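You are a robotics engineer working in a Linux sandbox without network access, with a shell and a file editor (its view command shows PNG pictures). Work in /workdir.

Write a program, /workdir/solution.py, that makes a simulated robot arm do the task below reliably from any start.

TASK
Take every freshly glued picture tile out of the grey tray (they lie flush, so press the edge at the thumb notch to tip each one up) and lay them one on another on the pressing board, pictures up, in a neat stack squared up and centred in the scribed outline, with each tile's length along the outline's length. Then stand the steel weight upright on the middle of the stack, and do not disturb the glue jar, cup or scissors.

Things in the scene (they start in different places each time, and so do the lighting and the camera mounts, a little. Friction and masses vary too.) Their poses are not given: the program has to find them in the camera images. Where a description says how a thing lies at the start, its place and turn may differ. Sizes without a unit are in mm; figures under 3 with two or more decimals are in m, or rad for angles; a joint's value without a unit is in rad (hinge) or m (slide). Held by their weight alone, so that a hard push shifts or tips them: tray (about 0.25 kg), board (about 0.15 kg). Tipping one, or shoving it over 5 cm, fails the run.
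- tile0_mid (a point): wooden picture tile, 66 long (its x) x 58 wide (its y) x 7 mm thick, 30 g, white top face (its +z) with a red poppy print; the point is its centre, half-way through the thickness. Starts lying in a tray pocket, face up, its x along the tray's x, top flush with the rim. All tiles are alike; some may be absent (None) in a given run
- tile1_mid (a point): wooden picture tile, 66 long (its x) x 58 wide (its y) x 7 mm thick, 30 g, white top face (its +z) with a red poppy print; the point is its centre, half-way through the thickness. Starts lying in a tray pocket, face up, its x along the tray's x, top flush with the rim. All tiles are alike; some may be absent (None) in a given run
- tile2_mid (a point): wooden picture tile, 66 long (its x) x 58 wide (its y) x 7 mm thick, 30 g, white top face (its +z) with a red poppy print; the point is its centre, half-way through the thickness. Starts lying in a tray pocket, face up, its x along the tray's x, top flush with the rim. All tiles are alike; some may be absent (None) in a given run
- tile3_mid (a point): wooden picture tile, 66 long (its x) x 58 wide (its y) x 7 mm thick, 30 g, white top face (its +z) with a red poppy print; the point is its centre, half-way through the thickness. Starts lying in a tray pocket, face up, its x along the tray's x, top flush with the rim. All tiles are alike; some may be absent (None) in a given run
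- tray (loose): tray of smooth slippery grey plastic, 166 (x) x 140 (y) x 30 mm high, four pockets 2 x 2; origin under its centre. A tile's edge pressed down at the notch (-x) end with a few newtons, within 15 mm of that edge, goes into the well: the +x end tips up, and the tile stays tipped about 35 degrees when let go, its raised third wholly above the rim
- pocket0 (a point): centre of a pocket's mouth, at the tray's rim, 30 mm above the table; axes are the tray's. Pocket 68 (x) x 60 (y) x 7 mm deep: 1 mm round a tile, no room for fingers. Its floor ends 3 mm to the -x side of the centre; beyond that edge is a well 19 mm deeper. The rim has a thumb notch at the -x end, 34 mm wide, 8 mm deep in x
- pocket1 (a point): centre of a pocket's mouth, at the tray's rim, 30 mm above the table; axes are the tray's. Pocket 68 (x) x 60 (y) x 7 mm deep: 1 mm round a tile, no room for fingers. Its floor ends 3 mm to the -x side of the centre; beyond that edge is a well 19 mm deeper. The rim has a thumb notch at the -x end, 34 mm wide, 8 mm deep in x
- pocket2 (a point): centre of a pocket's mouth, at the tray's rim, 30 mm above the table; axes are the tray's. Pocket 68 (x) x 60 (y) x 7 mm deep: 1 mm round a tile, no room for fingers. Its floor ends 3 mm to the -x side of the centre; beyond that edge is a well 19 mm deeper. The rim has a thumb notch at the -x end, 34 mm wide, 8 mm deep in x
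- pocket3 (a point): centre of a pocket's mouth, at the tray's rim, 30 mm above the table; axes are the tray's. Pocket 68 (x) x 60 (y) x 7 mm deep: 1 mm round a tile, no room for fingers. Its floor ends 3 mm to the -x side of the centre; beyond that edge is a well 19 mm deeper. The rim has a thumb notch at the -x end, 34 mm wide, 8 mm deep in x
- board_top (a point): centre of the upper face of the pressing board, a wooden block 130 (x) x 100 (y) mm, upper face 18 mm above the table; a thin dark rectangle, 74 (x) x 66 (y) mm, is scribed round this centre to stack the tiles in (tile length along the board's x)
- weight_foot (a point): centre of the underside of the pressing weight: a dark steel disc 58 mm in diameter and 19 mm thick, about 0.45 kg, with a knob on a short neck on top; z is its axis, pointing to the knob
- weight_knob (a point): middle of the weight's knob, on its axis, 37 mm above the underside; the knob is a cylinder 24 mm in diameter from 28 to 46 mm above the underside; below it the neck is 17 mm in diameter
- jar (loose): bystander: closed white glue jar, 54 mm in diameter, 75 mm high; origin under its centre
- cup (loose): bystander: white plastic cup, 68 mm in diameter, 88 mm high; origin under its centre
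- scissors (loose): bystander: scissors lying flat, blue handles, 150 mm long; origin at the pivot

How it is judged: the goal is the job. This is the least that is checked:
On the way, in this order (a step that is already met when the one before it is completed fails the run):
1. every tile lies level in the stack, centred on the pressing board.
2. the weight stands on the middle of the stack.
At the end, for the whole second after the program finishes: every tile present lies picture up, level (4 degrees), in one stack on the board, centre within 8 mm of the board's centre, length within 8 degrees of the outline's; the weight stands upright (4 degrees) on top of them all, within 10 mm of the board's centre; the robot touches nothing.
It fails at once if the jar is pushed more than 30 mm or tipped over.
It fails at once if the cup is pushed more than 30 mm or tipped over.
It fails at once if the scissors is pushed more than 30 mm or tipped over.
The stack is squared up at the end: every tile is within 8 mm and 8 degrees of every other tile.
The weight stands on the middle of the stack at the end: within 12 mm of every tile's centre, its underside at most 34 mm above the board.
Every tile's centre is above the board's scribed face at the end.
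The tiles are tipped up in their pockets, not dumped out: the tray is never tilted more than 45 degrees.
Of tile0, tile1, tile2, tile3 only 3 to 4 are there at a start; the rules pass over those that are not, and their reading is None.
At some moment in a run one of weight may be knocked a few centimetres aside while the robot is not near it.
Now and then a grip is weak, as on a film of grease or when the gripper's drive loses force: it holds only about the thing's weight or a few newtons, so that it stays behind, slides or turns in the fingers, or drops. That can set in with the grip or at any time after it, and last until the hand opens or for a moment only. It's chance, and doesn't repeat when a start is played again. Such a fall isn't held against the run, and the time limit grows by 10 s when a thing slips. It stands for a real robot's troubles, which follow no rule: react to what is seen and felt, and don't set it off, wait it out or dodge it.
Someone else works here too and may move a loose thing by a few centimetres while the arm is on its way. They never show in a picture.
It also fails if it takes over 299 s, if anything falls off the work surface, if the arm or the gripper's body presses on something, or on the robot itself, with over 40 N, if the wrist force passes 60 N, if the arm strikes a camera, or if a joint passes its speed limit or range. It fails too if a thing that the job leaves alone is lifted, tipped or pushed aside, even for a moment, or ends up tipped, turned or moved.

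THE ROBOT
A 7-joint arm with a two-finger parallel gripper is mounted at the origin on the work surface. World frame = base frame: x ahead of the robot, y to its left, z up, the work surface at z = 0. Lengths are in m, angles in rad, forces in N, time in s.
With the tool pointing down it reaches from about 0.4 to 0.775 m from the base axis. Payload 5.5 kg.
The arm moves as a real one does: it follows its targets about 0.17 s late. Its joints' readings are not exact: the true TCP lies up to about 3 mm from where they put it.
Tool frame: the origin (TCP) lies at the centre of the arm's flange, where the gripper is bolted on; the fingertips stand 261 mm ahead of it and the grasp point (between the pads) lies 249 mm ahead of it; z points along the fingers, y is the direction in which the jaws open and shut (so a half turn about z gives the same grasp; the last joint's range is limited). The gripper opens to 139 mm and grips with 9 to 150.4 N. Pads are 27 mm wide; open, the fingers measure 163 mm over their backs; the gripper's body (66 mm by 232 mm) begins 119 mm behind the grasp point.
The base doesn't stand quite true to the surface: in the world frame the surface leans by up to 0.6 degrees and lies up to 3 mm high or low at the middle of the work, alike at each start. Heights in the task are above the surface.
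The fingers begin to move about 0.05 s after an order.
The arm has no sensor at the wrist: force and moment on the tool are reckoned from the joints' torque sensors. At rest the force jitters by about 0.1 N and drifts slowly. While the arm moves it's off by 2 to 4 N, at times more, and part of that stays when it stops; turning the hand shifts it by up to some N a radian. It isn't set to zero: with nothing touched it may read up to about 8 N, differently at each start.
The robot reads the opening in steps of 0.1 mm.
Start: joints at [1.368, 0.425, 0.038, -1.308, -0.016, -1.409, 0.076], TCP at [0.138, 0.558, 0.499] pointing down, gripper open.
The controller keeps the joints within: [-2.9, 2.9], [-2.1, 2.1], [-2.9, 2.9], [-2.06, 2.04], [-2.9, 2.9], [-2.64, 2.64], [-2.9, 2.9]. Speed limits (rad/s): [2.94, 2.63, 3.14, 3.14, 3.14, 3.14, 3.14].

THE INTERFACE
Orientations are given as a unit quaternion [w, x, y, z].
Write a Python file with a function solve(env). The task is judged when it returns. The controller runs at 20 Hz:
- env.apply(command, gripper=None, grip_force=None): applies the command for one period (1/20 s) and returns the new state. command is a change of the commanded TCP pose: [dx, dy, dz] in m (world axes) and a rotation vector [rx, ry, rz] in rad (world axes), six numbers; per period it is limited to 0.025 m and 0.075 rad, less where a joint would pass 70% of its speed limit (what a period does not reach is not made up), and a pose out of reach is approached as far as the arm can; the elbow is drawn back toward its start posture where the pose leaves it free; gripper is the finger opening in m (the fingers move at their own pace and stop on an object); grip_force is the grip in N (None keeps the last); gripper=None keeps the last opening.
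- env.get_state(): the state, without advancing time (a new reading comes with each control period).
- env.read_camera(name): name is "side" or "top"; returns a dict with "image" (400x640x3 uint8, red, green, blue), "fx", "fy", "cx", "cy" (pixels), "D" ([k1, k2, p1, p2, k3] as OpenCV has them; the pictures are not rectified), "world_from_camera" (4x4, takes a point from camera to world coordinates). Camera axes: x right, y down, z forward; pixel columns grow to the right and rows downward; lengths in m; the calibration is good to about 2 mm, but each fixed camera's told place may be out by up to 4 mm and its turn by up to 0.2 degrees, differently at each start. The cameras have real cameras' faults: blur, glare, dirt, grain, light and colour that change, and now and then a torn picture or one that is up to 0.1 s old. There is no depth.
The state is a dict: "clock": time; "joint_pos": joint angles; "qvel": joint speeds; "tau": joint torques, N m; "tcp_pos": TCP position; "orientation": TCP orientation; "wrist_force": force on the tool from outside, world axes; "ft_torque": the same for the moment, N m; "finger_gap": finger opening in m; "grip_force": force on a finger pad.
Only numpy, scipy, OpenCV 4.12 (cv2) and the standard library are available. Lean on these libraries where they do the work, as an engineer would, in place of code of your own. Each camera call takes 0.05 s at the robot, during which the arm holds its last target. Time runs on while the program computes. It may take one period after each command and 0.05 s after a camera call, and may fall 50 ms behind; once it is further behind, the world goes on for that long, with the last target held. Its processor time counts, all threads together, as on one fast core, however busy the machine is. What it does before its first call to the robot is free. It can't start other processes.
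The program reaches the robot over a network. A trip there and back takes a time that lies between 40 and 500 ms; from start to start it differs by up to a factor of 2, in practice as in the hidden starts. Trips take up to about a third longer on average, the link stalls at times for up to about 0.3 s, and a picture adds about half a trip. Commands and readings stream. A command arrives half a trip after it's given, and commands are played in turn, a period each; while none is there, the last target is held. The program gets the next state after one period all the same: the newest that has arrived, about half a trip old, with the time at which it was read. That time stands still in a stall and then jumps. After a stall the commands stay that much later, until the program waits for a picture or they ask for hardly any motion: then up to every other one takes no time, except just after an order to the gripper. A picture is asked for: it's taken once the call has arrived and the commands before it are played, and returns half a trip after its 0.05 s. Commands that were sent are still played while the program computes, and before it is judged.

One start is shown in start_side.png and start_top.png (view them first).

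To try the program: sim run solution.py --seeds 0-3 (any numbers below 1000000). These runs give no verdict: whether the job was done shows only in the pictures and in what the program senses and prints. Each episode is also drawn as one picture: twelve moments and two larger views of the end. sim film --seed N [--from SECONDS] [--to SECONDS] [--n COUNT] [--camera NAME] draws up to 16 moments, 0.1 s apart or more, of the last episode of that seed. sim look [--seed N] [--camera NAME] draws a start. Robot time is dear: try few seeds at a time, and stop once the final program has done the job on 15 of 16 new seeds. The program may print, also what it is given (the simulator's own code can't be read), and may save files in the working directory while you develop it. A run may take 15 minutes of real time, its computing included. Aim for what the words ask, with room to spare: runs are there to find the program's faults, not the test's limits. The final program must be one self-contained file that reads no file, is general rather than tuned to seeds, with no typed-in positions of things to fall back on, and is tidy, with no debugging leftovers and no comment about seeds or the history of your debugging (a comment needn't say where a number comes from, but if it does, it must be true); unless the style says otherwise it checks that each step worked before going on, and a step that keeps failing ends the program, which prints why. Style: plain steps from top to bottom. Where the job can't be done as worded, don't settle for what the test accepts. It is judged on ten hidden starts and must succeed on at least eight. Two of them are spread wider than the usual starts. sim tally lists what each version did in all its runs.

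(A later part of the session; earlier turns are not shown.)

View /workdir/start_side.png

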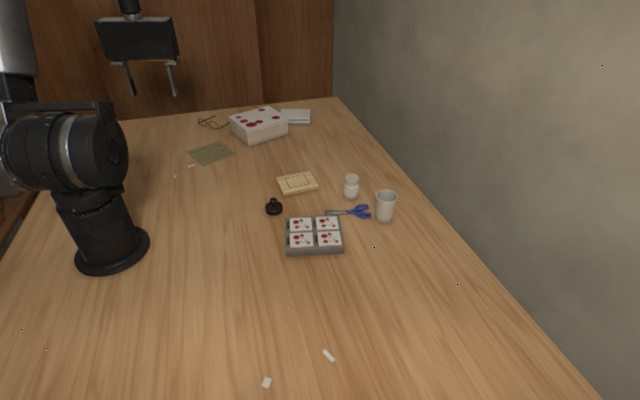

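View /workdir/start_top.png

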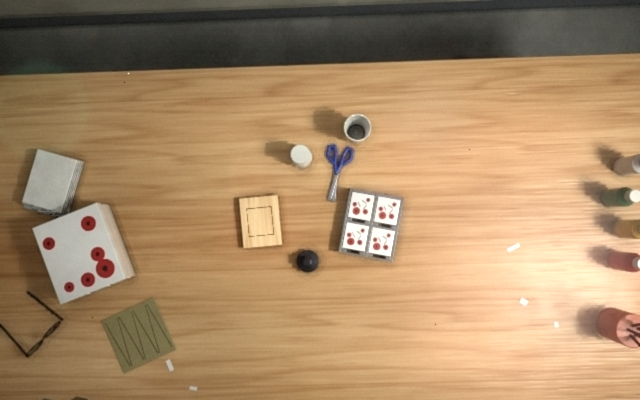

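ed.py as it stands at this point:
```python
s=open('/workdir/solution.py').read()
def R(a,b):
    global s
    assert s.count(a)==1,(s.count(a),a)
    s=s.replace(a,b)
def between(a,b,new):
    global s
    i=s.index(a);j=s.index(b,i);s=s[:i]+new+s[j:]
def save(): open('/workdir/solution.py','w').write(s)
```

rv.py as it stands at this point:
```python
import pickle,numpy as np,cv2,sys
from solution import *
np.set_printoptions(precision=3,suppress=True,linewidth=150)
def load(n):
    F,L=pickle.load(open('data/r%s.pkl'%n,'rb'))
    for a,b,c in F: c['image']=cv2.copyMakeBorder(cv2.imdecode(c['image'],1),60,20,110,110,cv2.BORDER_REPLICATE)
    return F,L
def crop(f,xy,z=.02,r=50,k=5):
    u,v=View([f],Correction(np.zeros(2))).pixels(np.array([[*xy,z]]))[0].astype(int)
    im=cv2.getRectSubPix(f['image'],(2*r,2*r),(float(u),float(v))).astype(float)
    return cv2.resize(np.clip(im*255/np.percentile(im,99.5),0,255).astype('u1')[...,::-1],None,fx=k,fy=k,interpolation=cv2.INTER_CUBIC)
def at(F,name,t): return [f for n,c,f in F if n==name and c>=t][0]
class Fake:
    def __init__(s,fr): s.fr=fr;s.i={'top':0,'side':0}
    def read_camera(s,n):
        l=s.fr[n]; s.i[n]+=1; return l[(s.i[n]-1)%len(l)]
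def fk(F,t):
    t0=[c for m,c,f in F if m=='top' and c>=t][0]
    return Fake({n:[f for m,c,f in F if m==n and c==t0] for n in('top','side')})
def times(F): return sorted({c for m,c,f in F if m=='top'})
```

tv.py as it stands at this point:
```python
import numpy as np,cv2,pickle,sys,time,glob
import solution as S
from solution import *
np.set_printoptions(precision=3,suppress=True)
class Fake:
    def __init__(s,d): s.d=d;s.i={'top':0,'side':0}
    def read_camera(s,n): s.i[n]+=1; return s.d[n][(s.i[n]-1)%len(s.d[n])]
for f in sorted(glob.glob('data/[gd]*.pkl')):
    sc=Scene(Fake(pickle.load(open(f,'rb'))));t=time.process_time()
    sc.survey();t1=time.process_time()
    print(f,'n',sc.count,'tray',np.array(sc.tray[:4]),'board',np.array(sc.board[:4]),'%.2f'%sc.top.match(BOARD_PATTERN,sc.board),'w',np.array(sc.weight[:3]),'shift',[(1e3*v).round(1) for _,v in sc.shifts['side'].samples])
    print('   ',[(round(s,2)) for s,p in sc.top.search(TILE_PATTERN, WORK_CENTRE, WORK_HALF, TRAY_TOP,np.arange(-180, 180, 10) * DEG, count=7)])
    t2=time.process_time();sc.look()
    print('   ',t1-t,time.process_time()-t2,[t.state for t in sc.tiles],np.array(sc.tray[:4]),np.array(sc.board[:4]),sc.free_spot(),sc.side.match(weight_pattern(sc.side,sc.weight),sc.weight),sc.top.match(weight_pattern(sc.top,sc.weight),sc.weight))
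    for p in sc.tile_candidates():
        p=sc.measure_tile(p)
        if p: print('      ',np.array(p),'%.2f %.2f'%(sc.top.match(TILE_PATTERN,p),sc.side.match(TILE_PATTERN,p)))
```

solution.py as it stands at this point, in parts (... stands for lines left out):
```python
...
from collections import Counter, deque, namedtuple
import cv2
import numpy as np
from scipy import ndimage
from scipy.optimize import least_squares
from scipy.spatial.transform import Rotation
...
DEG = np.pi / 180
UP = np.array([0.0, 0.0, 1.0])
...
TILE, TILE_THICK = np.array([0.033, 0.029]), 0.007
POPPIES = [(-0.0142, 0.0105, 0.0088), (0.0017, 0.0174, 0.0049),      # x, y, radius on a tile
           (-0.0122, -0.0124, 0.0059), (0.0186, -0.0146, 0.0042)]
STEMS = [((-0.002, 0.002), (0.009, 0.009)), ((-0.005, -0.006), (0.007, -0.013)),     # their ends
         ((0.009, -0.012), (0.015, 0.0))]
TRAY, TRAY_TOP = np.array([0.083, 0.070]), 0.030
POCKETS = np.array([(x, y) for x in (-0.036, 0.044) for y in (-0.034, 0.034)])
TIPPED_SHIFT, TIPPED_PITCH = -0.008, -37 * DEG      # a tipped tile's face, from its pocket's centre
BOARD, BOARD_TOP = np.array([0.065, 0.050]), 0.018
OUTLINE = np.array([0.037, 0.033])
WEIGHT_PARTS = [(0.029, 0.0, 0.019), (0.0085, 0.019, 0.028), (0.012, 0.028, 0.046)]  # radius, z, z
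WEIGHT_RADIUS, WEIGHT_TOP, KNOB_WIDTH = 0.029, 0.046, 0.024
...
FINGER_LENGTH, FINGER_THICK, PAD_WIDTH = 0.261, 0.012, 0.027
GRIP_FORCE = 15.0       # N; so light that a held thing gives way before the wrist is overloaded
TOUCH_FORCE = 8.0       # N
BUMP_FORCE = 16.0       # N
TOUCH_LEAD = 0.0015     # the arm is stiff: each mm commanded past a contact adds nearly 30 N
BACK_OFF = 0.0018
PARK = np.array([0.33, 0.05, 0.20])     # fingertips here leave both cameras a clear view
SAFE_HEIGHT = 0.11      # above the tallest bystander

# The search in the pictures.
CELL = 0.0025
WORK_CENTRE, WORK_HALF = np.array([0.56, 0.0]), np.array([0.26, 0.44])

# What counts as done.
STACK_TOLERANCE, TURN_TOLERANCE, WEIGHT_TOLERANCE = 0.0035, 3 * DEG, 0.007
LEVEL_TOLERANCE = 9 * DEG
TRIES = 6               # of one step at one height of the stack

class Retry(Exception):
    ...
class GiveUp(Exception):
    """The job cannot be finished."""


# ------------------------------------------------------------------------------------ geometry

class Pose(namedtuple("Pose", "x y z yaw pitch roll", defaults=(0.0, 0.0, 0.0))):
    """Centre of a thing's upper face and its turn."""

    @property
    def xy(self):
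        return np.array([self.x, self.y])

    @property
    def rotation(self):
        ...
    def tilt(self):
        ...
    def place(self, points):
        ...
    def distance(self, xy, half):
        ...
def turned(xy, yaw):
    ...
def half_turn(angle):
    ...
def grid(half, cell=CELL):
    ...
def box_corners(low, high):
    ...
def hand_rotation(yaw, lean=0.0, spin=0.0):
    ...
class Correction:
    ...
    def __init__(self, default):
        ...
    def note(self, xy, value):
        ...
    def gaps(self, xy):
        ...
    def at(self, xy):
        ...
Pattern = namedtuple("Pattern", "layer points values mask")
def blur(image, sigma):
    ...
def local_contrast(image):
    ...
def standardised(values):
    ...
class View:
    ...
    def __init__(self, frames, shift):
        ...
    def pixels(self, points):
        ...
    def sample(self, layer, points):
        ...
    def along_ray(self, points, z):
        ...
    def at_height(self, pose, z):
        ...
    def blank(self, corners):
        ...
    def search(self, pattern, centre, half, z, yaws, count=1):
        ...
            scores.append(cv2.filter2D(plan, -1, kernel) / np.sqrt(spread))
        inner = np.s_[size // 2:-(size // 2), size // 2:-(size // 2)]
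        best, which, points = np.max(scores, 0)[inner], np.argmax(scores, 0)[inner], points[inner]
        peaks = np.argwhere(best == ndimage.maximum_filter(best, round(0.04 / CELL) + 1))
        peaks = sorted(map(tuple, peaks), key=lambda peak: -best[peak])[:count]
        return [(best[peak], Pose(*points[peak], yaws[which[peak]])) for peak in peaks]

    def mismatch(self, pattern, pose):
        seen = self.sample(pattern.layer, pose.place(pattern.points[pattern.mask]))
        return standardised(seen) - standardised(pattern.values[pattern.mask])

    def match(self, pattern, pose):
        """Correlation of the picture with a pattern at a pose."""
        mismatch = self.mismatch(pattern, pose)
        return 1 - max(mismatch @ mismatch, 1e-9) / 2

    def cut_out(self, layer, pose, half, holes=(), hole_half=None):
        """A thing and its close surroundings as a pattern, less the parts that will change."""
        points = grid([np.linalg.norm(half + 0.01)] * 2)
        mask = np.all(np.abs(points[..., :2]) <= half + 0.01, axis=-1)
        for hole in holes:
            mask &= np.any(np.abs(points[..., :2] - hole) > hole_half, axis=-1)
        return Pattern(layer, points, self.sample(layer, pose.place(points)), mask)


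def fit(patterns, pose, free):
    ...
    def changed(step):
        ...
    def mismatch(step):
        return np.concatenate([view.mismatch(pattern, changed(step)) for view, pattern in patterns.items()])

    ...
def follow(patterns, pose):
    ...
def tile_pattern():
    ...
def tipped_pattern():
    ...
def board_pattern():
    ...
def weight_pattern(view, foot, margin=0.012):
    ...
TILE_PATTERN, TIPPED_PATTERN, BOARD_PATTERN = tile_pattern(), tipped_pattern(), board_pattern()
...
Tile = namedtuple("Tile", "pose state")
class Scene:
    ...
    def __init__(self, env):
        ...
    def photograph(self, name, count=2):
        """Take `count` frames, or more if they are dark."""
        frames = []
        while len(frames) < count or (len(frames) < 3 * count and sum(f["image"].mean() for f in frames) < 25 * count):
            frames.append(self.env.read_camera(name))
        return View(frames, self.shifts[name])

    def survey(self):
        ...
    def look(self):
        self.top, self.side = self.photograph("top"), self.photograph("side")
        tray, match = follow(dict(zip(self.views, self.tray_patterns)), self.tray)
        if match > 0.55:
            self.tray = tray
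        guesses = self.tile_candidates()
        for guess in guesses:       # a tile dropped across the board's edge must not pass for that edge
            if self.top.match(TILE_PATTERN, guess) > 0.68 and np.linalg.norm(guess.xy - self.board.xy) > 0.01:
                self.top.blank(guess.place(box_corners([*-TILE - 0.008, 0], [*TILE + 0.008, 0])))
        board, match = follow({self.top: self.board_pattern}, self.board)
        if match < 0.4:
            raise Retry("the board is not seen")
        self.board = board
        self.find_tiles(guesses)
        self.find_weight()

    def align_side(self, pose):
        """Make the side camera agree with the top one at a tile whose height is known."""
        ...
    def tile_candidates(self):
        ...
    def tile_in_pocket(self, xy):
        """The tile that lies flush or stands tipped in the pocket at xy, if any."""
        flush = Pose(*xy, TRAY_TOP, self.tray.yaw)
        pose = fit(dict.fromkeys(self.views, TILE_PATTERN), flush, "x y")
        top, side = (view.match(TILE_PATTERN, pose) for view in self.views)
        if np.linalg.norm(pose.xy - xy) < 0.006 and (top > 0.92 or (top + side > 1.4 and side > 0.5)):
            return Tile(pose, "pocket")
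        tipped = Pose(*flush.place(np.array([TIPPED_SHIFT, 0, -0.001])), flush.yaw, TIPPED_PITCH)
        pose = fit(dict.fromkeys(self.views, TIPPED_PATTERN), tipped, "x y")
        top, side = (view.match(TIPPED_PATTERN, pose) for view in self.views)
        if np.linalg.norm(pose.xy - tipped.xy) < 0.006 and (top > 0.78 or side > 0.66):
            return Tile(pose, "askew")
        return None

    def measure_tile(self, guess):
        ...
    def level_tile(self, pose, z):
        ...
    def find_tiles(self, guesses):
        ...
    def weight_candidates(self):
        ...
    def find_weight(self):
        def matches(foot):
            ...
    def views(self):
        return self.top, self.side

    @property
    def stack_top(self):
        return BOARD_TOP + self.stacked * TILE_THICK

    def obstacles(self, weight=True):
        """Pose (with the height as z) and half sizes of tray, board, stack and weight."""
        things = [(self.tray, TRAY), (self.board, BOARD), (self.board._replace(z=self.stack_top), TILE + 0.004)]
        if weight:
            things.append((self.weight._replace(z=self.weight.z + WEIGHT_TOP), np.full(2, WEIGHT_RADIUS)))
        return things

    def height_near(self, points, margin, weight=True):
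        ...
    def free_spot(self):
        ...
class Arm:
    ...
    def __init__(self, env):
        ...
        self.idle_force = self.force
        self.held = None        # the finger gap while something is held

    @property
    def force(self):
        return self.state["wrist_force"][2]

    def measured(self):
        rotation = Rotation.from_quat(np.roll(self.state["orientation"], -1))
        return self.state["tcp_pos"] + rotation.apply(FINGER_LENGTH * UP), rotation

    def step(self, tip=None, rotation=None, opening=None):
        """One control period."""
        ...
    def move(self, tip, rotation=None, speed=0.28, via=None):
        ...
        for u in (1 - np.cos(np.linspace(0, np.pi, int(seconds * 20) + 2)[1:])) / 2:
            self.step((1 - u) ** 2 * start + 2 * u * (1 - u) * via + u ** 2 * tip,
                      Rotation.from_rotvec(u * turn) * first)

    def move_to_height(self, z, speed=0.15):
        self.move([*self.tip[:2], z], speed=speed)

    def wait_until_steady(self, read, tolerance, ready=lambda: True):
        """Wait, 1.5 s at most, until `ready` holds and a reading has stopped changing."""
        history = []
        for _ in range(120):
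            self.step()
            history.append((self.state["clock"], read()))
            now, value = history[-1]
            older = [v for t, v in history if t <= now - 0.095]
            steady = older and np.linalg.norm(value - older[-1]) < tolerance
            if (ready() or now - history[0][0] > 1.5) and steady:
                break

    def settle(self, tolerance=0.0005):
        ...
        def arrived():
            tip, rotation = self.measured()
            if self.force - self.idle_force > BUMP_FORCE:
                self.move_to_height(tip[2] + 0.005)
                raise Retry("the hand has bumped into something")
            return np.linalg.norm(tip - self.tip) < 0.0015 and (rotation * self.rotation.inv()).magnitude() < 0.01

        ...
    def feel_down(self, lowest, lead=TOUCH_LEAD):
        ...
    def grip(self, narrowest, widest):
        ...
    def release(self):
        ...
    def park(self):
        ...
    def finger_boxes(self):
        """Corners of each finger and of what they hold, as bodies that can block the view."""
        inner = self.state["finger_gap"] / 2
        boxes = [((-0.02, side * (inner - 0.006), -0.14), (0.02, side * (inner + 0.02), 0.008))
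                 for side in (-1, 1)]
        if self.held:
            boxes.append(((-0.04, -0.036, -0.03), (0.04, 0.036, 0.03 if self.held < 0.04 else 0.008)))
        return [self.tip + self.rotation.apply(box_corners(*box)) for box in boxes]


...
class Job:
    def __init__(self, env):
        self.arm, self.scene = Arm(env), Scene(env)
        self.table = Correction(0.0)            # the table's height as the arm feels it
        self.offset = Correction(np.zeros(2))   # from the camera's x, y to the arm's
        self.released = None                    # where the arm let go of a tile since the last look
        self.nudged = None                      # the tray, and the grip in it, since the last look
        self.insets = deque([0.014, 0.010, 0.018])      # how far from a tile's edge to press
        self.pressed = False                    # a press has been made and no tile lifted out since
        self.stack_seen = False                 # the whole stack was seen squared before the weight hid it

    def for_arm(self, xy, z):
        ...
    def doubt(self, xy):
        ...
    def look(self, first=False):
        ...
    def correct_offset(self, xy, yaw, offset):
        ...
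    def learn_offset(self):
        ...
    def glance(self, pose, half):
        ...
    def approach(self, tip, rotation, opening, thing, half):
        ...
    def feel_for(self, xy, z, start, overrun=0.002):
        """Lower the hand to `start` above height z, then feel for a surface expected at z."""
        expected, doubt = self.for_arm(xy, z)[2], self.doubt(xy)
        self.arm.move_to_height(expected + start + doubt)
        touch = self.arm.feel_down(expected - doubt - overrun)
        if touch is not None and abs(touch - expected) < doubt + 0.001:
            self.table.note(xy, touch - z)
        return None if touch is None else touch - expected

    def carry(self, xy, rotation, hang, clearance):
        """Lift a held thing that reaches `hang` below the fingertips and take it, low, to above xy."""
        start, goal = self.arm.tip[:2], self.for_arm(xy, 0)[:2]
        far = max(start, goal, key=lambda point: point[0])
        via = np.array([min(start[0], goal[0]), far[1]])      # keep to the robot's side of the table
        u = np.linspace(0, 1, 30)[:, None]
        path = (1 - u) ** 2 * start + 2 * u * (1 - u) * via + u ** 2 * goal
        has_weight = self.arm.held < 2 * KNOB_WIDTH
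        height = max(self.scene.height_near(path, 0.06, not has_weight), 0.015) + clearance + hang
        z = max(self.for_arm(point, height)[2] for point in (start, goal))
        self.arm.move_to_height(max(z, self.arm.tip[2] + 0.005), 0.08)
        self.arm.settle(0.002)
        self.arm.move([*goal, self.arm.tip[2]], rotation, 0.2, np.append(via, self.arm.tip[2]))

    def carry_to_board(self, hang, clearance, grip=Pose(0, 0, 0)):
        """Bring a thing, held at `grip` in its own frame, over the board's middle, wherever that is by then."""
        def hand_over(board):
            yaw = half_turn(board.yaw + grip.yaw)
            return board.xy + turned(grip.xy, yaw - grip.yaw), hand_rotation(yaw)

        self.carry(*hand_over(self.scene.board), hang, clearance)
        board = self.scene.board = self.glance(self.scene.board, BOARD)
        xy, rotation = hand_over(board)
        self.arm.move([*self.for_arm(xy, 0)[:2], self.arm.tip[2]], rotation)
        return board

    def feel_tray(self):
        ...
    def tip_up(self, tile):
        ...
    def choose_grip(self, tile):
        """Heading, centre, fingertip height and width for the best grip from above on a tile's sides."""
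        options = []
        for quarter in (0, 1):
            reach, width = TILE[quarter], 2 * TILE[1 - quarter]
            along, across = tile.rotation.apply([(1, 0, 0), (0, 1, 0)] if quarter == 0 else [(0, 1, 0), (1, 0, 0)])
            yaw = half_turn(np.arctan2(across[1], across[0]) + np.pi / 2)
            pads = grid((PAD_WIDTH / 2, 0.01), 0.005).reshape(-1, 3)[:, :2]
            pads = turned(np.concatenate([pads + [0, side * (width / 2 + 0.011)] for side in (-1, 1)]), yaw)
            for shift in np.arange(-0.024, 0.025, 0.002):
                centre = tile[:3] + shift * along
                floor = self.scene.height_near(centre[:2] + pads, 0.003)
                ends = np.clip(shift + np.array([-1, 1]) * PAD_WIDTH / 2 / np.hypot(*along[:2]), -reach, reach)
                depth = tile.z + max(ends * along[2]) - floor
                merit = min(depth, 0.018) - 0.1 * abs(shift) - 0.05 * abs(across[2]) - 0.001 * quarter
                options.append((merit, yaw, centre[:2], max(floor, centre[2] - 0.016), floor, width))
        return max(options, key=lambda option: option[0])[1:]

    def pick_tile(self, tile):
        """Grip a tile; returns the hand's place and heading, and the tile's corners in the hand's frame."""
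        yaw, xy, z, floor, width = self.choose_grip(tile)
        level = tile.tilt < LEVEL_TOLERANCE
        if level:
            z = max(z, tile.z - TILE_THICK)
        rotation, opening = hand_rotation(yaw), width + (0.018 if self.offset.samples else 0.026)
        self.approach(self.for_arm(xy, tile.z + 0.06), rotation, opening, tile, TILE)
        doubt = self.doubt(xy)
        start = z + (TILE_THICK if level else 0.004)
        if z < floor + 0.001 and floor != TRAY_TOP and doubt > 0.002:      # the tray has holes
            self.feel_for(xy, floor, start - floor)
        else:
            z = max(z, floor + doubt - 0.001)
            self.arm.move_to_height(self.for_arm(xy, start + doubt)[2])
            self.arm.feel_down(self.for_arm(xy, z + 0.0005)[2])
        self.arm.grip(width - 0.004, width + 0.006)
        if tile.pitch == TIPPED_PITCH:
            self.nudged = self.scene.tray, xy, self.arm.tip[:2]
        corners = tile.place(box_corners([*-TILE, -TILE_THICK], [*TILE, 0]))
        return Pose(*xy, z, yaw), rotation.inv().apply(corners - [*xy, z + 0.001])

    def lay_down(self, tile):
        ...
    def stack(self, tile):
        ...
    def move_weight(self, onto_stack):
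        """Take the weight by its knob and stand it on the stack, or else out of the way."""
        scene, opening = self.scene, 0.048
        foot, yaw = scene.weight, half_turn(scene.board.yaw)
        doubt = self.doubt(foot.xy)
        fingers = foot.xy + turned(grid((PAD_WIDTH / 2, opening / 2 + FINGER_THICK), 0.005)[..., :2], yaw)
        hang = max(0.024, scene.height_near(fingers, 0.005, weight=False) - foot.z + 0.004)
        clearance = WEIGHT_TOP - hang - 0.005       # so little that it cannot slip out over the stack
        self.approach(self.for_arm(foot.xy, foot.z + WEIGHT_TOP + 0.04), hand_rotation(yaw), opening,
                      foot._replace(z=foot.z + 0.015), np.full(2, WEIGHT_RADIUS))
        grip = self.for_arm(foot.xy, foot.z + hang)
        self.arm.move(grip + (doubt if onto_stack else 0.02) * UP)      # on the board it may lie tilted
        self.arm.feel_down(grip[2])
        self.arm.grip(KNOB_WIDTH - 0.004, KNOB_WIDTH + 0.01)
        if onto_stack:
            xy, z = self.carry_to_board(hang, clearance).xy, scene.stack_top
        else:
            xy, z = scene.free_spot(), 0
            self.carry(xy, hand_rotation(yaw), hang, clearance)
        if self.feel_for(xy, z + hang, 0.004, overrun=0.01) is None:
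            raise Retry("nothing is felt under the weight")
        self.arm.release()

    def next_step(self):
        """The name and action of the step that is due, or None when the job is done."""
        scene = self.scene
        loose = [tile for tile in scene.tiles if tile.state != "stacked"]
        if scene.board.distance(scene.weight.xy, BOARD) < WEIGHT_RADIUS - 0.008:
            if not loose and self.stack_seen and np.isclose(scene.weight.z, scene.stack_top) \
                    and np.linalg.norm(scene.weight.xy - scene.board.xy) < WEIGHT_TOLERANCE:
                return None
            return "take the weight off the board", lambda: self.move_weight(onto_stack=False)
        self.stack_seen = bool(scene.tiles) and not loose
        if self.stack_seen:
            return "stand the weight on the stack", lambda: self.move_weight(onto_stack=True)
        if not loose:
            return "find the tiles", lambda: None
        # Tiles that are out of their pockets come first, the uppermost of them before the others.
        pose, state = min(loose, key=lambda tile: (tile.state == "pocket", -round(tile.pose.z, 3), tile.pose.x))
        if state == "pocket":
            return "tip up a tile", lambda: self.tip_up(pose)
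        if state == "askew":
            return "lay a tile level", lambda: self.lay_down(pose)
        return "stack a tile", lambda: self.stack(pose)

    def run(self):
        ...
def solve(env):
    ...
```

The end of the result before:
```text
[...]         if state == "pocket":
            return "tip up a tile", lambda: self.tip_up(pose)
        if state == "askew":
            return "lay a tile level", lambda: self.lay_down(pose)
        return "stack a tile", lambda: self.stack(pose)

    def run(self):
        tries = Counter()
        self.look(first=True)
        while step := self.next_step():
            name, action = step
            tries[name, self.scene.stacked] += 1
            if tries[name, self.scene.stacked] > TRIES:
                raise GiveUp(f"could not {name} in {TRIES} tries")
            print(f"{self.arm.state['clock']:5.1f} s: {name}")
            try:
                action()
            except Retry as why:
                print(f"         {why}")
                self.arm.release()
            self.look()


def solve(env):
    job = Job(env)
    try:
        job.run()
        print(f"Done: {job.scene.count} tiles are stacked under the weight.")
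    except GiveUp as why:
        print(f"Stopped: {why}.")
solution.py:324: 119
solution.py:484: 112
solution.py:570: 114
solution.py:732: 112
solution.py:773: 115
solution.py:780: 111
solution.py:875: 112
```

```bash
cd /workdir; python3 - <<'E'
from ed import *
import ed
R('''"""Centre of a thing's upper face and its turn."""''','''"""A thing's turn and the centre of its upper face (of its foot, for the weight)."""''')
between("    def mismatch(self, pattern","    def cut_out",'''    def compare(self, pattern, pose):
        """What is seen where a pattern lies at a pose, and the pattern, both standardised."""
        seen = self.sample(pattern.layer, pose.place(pattern.points[pattern.mask]))
        return standardised(seen), standardised(pattern.values[pattern.mask])

    def match(self, pattern, pose):
        """Correlation of the picture with a pattern at a pose."""
        return np.dot(*self.compare(pattern, pose))

''')
R('''        return np.concatenate([view.mismatch(pattern, changed(step)) for view, pattern in patterns.items()])
''','''        return np.concatenate([np.subtract(*view.compare(pattern, changed(step)))
                               for view, pattern in patterns.items()])
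''')
R('''        frames = []
        while len(frames) < count or (len(frames) < 3 * count and sum(f["image"].mean() for f in frames) < 25 * count):
''','''        frames = [self.env.read_camera(name) for _ in range(count)]
        while len(frames) < 3 * count and sum(frame["image"].mean() for frame in frames) < 25 * count:
''')
R('''        if np.linalg.norm(pose.xy - xy) < 0.006 and (top > 0.92 or (top + side > 1.4 and side > 0.5)):
''','''        if np.linalg.norm(pose.xy - xy) < 0.006 and (max(top, side) > 0.9 or top + side > 1.4):
''')
R('''        self.find_tiles(guesses)
        self.find_weight()
''','''        self.find_tiles(guesses)
        self.find_weight()
        if not self.tiles and not self.weight_on_board:
            raise Retry("no tile is seen")
''')
R('''    def obstacles(self, weight=True):''','''    @property
    def weight_on_board(self):
        return self.board.distance(self.weight.xy, BOARD) < WEIGHT_RADIUS - 0.008

    def next_tile(self):
        """The tile to see to next: those out of their pockets come first, the uppermost of them foremost."""
        loose = [tile for tile in self.tiles if tile.state != "stacked"]
        return min(loose, key=lambda t: (t.state == "pocket", -round(t.pose.z, 3), t.pose.x), default=None)

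    def weight_in_place(self):
        return (self.next_tile() is None and np.isclose(self.weight.z, self.stack_top)
                and np.linalg.norm(self.weight.xy - self.board.xy) < WEIGHT_TOLERANCE)

    def obstacles(self, weight=True):''')
R('''        things = [(self.tray, TRAY), (self.board, BOARD), (self.board._replace(z=self.stack_top), TILE + 0.004)]
''','''        stack = self.board._replace(z=self.stack_top)
        things = [(self.tray, TRAY), (self.board, BOARD), (stack, TILE + 0.004)]
''')
R('''    def wait_until_steady(self, read, tolerance, ready=lambda: True):
        """Wait, 1.5 s at most, until `ready` holds and a reading has stopped changing."""''','''    def wait_until_steady(self, read, tolerance, ready):
        """Wait until a reading has stopped changing and `ready` holds, or has not done so for 1.5 s."""''')
R('''            return np.linalg.norm(tip - self.tip) < 0.0015 and (rotation * self.rotation.inv()).magnitude() < 0.01
''','''            turn = (rotation * self.rotation.inv()).magnitude()
            return np.linalg.norm(tip - self.tip) < 0.0015 and turn < 0.01
''')
R('''"""Bring a thing, held at `grip` in its own frame, over the board's middle, wherever that is by then."""''','''"""Bring a thing, held at `grip` in its own frame, over the board's middle, even if that moves."""''')
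R('''            along, across = tile.rotation.apply([(1, 0, 0), (0, 1, 0)] if quarter == 0 else [(0, 1, 0), (1, 0, 0)])
''','''            along, across = tile.rotation.as_matrix().T[[quarter, 1 - quarter]]
''')
R('''                ends = np.clip(shift + np.array([-1, 1]) * PAD_WIDTH / 2 / np.hypot(*along[:2]), -reach, reach)
''','''                span = PAD_WIDTH / 2 / np.hypot(*along[:2])
                ends = np.clip([shift - span, shift + span], -reach, reach)
''')
R('''"""Heading, centre, fingertip height and width for the best grip from above on a tile's sides."""''','''"""The best grip on a tile's sides: heading, centre, fingertip height, height below them, width."""''')
R('''        self.stack_seen = False                 # the whole stack was seen squared before the weight hid it
''','''        self.tries = Counter()
''')
R('''"""Lower the hand to `start` above height z, then feel for a surface expected at z."""''','''"""Feel down from `start` above height z; returns how far above z the touch came, or None."""''')
R('''        if tile.pitch == TIPPED_PITCH:
''','''        if tile.pitch == TIPPED_PITCH:      # still in its pocket, so the tray goes along with it
''')
R("        has_weight = self.arm.held < 2 * KNOB_WIDTH\n        height = max(self.scene.height_near(path, 0.06, not has_weight), 0.015)","        height = max(self.scene.height_near(path, 0.06, not self.arm.holds_weight), 0.015)")
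R("0.03 if self.held < 0.04 else","0.03 if self.holds_weight else")
R('''    def measured(self):''','''    @property
    def holds_weight(self):
        return self.held < 2 * KNOB_WIDTH

    def measured(self):''')
R('''        if self.feel_for(xy, z + hang, 0.004, overrun=0.01) is None:
            raise Retry("nothing is felt under the weight")
        self.arm.release()
''','''        felt = self.feel_for(xy, z + hang, 0.004, overrun=0.015)
        self.arm.release()
        if onto_stack and (felt is None or felt < 0.002 - TILE_THICK):
            raise GiveUp("the stack feels too low, so a tile has been lost from sight")
''')
ed.s=ed.s[:ed.s.index("    def next_step")]+'''    def attempt(self, name, step, *arguments):
        """Do one step, then look at what came of it."""
        self.tries[name, self.scene.stacked] += 1
        if self.tries[name, self.scene.stacked] > TRIES:
            raise GiveUp(f"could not {name} in {TRIES} tries")
        print(f"{self.arm.state['clock']:5.1f} s: {name}")
        try:
            step(*arguments)
        except Retry as why:
            print(f"         {why}")
            self.arm.release()
        self.look()


def solve(env):
    job = Job(env)
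    scene = job.scene
    try:
        job.look(first=True)
        while not scene.weight_in_place():
            while scene.weight_on_board:
                job.attempt("take the weight off the board", job.move_weight, False)
            while tile := scene.next_tile():
                if tile.state == "pocket":
                    job.attempt("tip up a tile", job.tip_up, tile.pose)
                elif tile.state == "askew":
                    job.attempt("lay a tile level", job.lay_down, tile.pose)
                else:
                    job.attempt("stack a tile", job.stack, tile.pose)
            job.attempt("stand the weight on the stack", job.move_weight, True)
        print(f"Done: {scene.count} tiles are stacked under the weight.")
    except GiveUp as why:
        job.arm.park()
        print(f"Stopped: {why}.")
'''
R("np.array([0.26, 0.44])","np.array([0.26, 0.45])")
save()
E
awk 'length>110{print FILENAME":"FNR": "length}' solution.py; python3 - <<'E'
from rv import *
import glob
for n in (55742,):
  F,L=load(n)
  sc=Scene(fk(F,0));sc.survey()
  for t in times(F)[1:]: sc.env=fk(F,t);sc.look();print(round(t),[t.state for t in sc.tiles],sc.stacked,sc.weight_in_place(),end='; ')
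for f in sorted(glob.glob('data/[gd]*.pkl')):
    sc=Scene(Fake(pickle.load(open(f,'rb'))));sc.survey();sc.look();print(f,sc.count,len(sc.tiles),np.array(sc.weight[:3]))
E
rm data/r*; time sim run solution.py --seeds 2000-2003
```

```text
24 ['pocket', 'askew', 'pocket'] 0 False; 37 ['pocket', 'pocket', 'flat'] 0 False; 58 ['pocket', 'pocket', 'stacked'] 1 False; 70 ['askew', 'pocket', 'stacked'] 1 False; 83 ['pocket', 'flat', 'stacked'] 1 False; 98 ['pocket', 'askew'] 1 False; 111 ['pocket', 'flat', 'stacked'] 1 False; 131 ['pocket', 'stacked'] 2 False; 143 ['askew', 'stacked'] 2 False; 156 ['flat', 'stacked'] 2 False; 170 ['flat', 'stacked'] 2 False; 189 ['stacked'] 3 False; 200 ['askew'] 2 False; 215 ['flat', 'stacked'] 2 False; 235 ['stacked'] 3 False; 250 [] 3 True; data/d55963.pkl 4 4 [ 0.486 -0.078  0.   ]
data/d56551.pkl 4 4 [0.526 0.035 0.   ]
data/g000.pkl 3 3 [0.57  0.097 0.   ]
data/g001.pkl 4 4 [0.459 0.143 0.   ]
data/g004.pkl 3 3 [ 0.486 -0.014  0.   ]
seed 2000: ran (199.93 s, 13.8 s of it while the program computed)
  peaks (forces smoothed over 0.04 s; joint_speed as a share of its limit): {'wrist_N': 28.5, 'joint_speed': 0.39}; upsets: ['weight knocked at 20.0 s', 'board was moved 18 mm at 35.7 s']
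  printed:
      1.9 s: tip up a tile
     23.7 s: lay a tile level
     39.5 s: stack a tile
     63.1 s: tip up a tile
     75.6 s: lay a tile level
     92.5 s: stack a tile
    109.7 s: tip up a tile
    122.2 s: lay a tile level
    138.9 s: stack a tile
             it slipped out of the fingers
    150.2 s: stack a tile
    169.3 s: stand the weight on the stack
             it slipped out of the fingers
    179.1 s: stand the weight on the stack
    Done: 3 tiles are stacked under the weight.
seed 2001: ran (176.43 s, 12.76 s of it while the program computed)
  peaks (forces smoothed over 0.04 s; joint_speed as a share of its limit): {'wrist_N': 37.37, 'joint_speed': 0.46}
  printed:
      1.9 s: tip up a tile
     24.6 s: lay a tile level
     38.0 s: stack a tile
     58.1 s: tip up a tile
     69.6 s: lay a tile level
             it slipped out of the fingers
     80.1 s: lay a tile level
     93.9 s: stack a tile
    114.0 s: tip up a tile
    125.8 s: lay a tile level
    139.9 s: stack a tile
    157.0 s: stand the weight on the stack
    Done: 3 tiles are stacked under the weight.
seed 2002: ran (222.55 s, 14.95 s of it while the program computed)
  peaks (forces smoothed over 0.04 s; joint_speed as a share of its limit): {'wrist_N': 28.55, 'joint_speed': 0.45}
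  printed:
      1.9 s: tip up a tile
     23.1 s: lay a tile level
     39.6 s: stack a tile
     60.1 s: tip up a tile
     73.2 s: lay a tile level
     90.0 s: stack a tile
    109.1 s: tip up a tile
    121.6 s: lay a tile level
    138.5 s: stack a tile
    156.2 s: tip up a tile
    169.3 s: lay a tile level
    185.9 s: stack a tile
    202.9 s: stand the weight on the stack
    Done: 4 tiles are stacked under the weight.
seed 2003: ran (161.52 s, 11.57 s of it while the program computed)
  peaks (forces smoothed over 0.04 s; joint_speed as a share of its limit): {'wrist_N': 30.26, 'joint_speed': 0.45}
  printed:
      1.9 s: tip up a tile
     21.9 s: lay a tile level
     36.2 s: stack a tile
     58.4 s: tip up a tile
     70.9 s: lay a tile level
     84.5 s: stack a tile
    100.1 s: tip up a tile
    111.5 s: lay a tile level
    125.5 s: stack a tile
    141.6 s: stand the weight on the stack
    Done: 3 tiles are stacked under the weight.
seed 2000 drawn, picture: /workdir/pics/film_33_2000.png
seed 2001 drawn, picture: /workdir/pics/film_33_2001.png
seed 2002 drawn, picture: /workdir/pics/film_33_2002.png
seed 2003 drawn, picture: /workdir/pics/film_33_2003.png
4 run

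real	2m3.402s
user	0m0.024s
sys	0m0.003s
```

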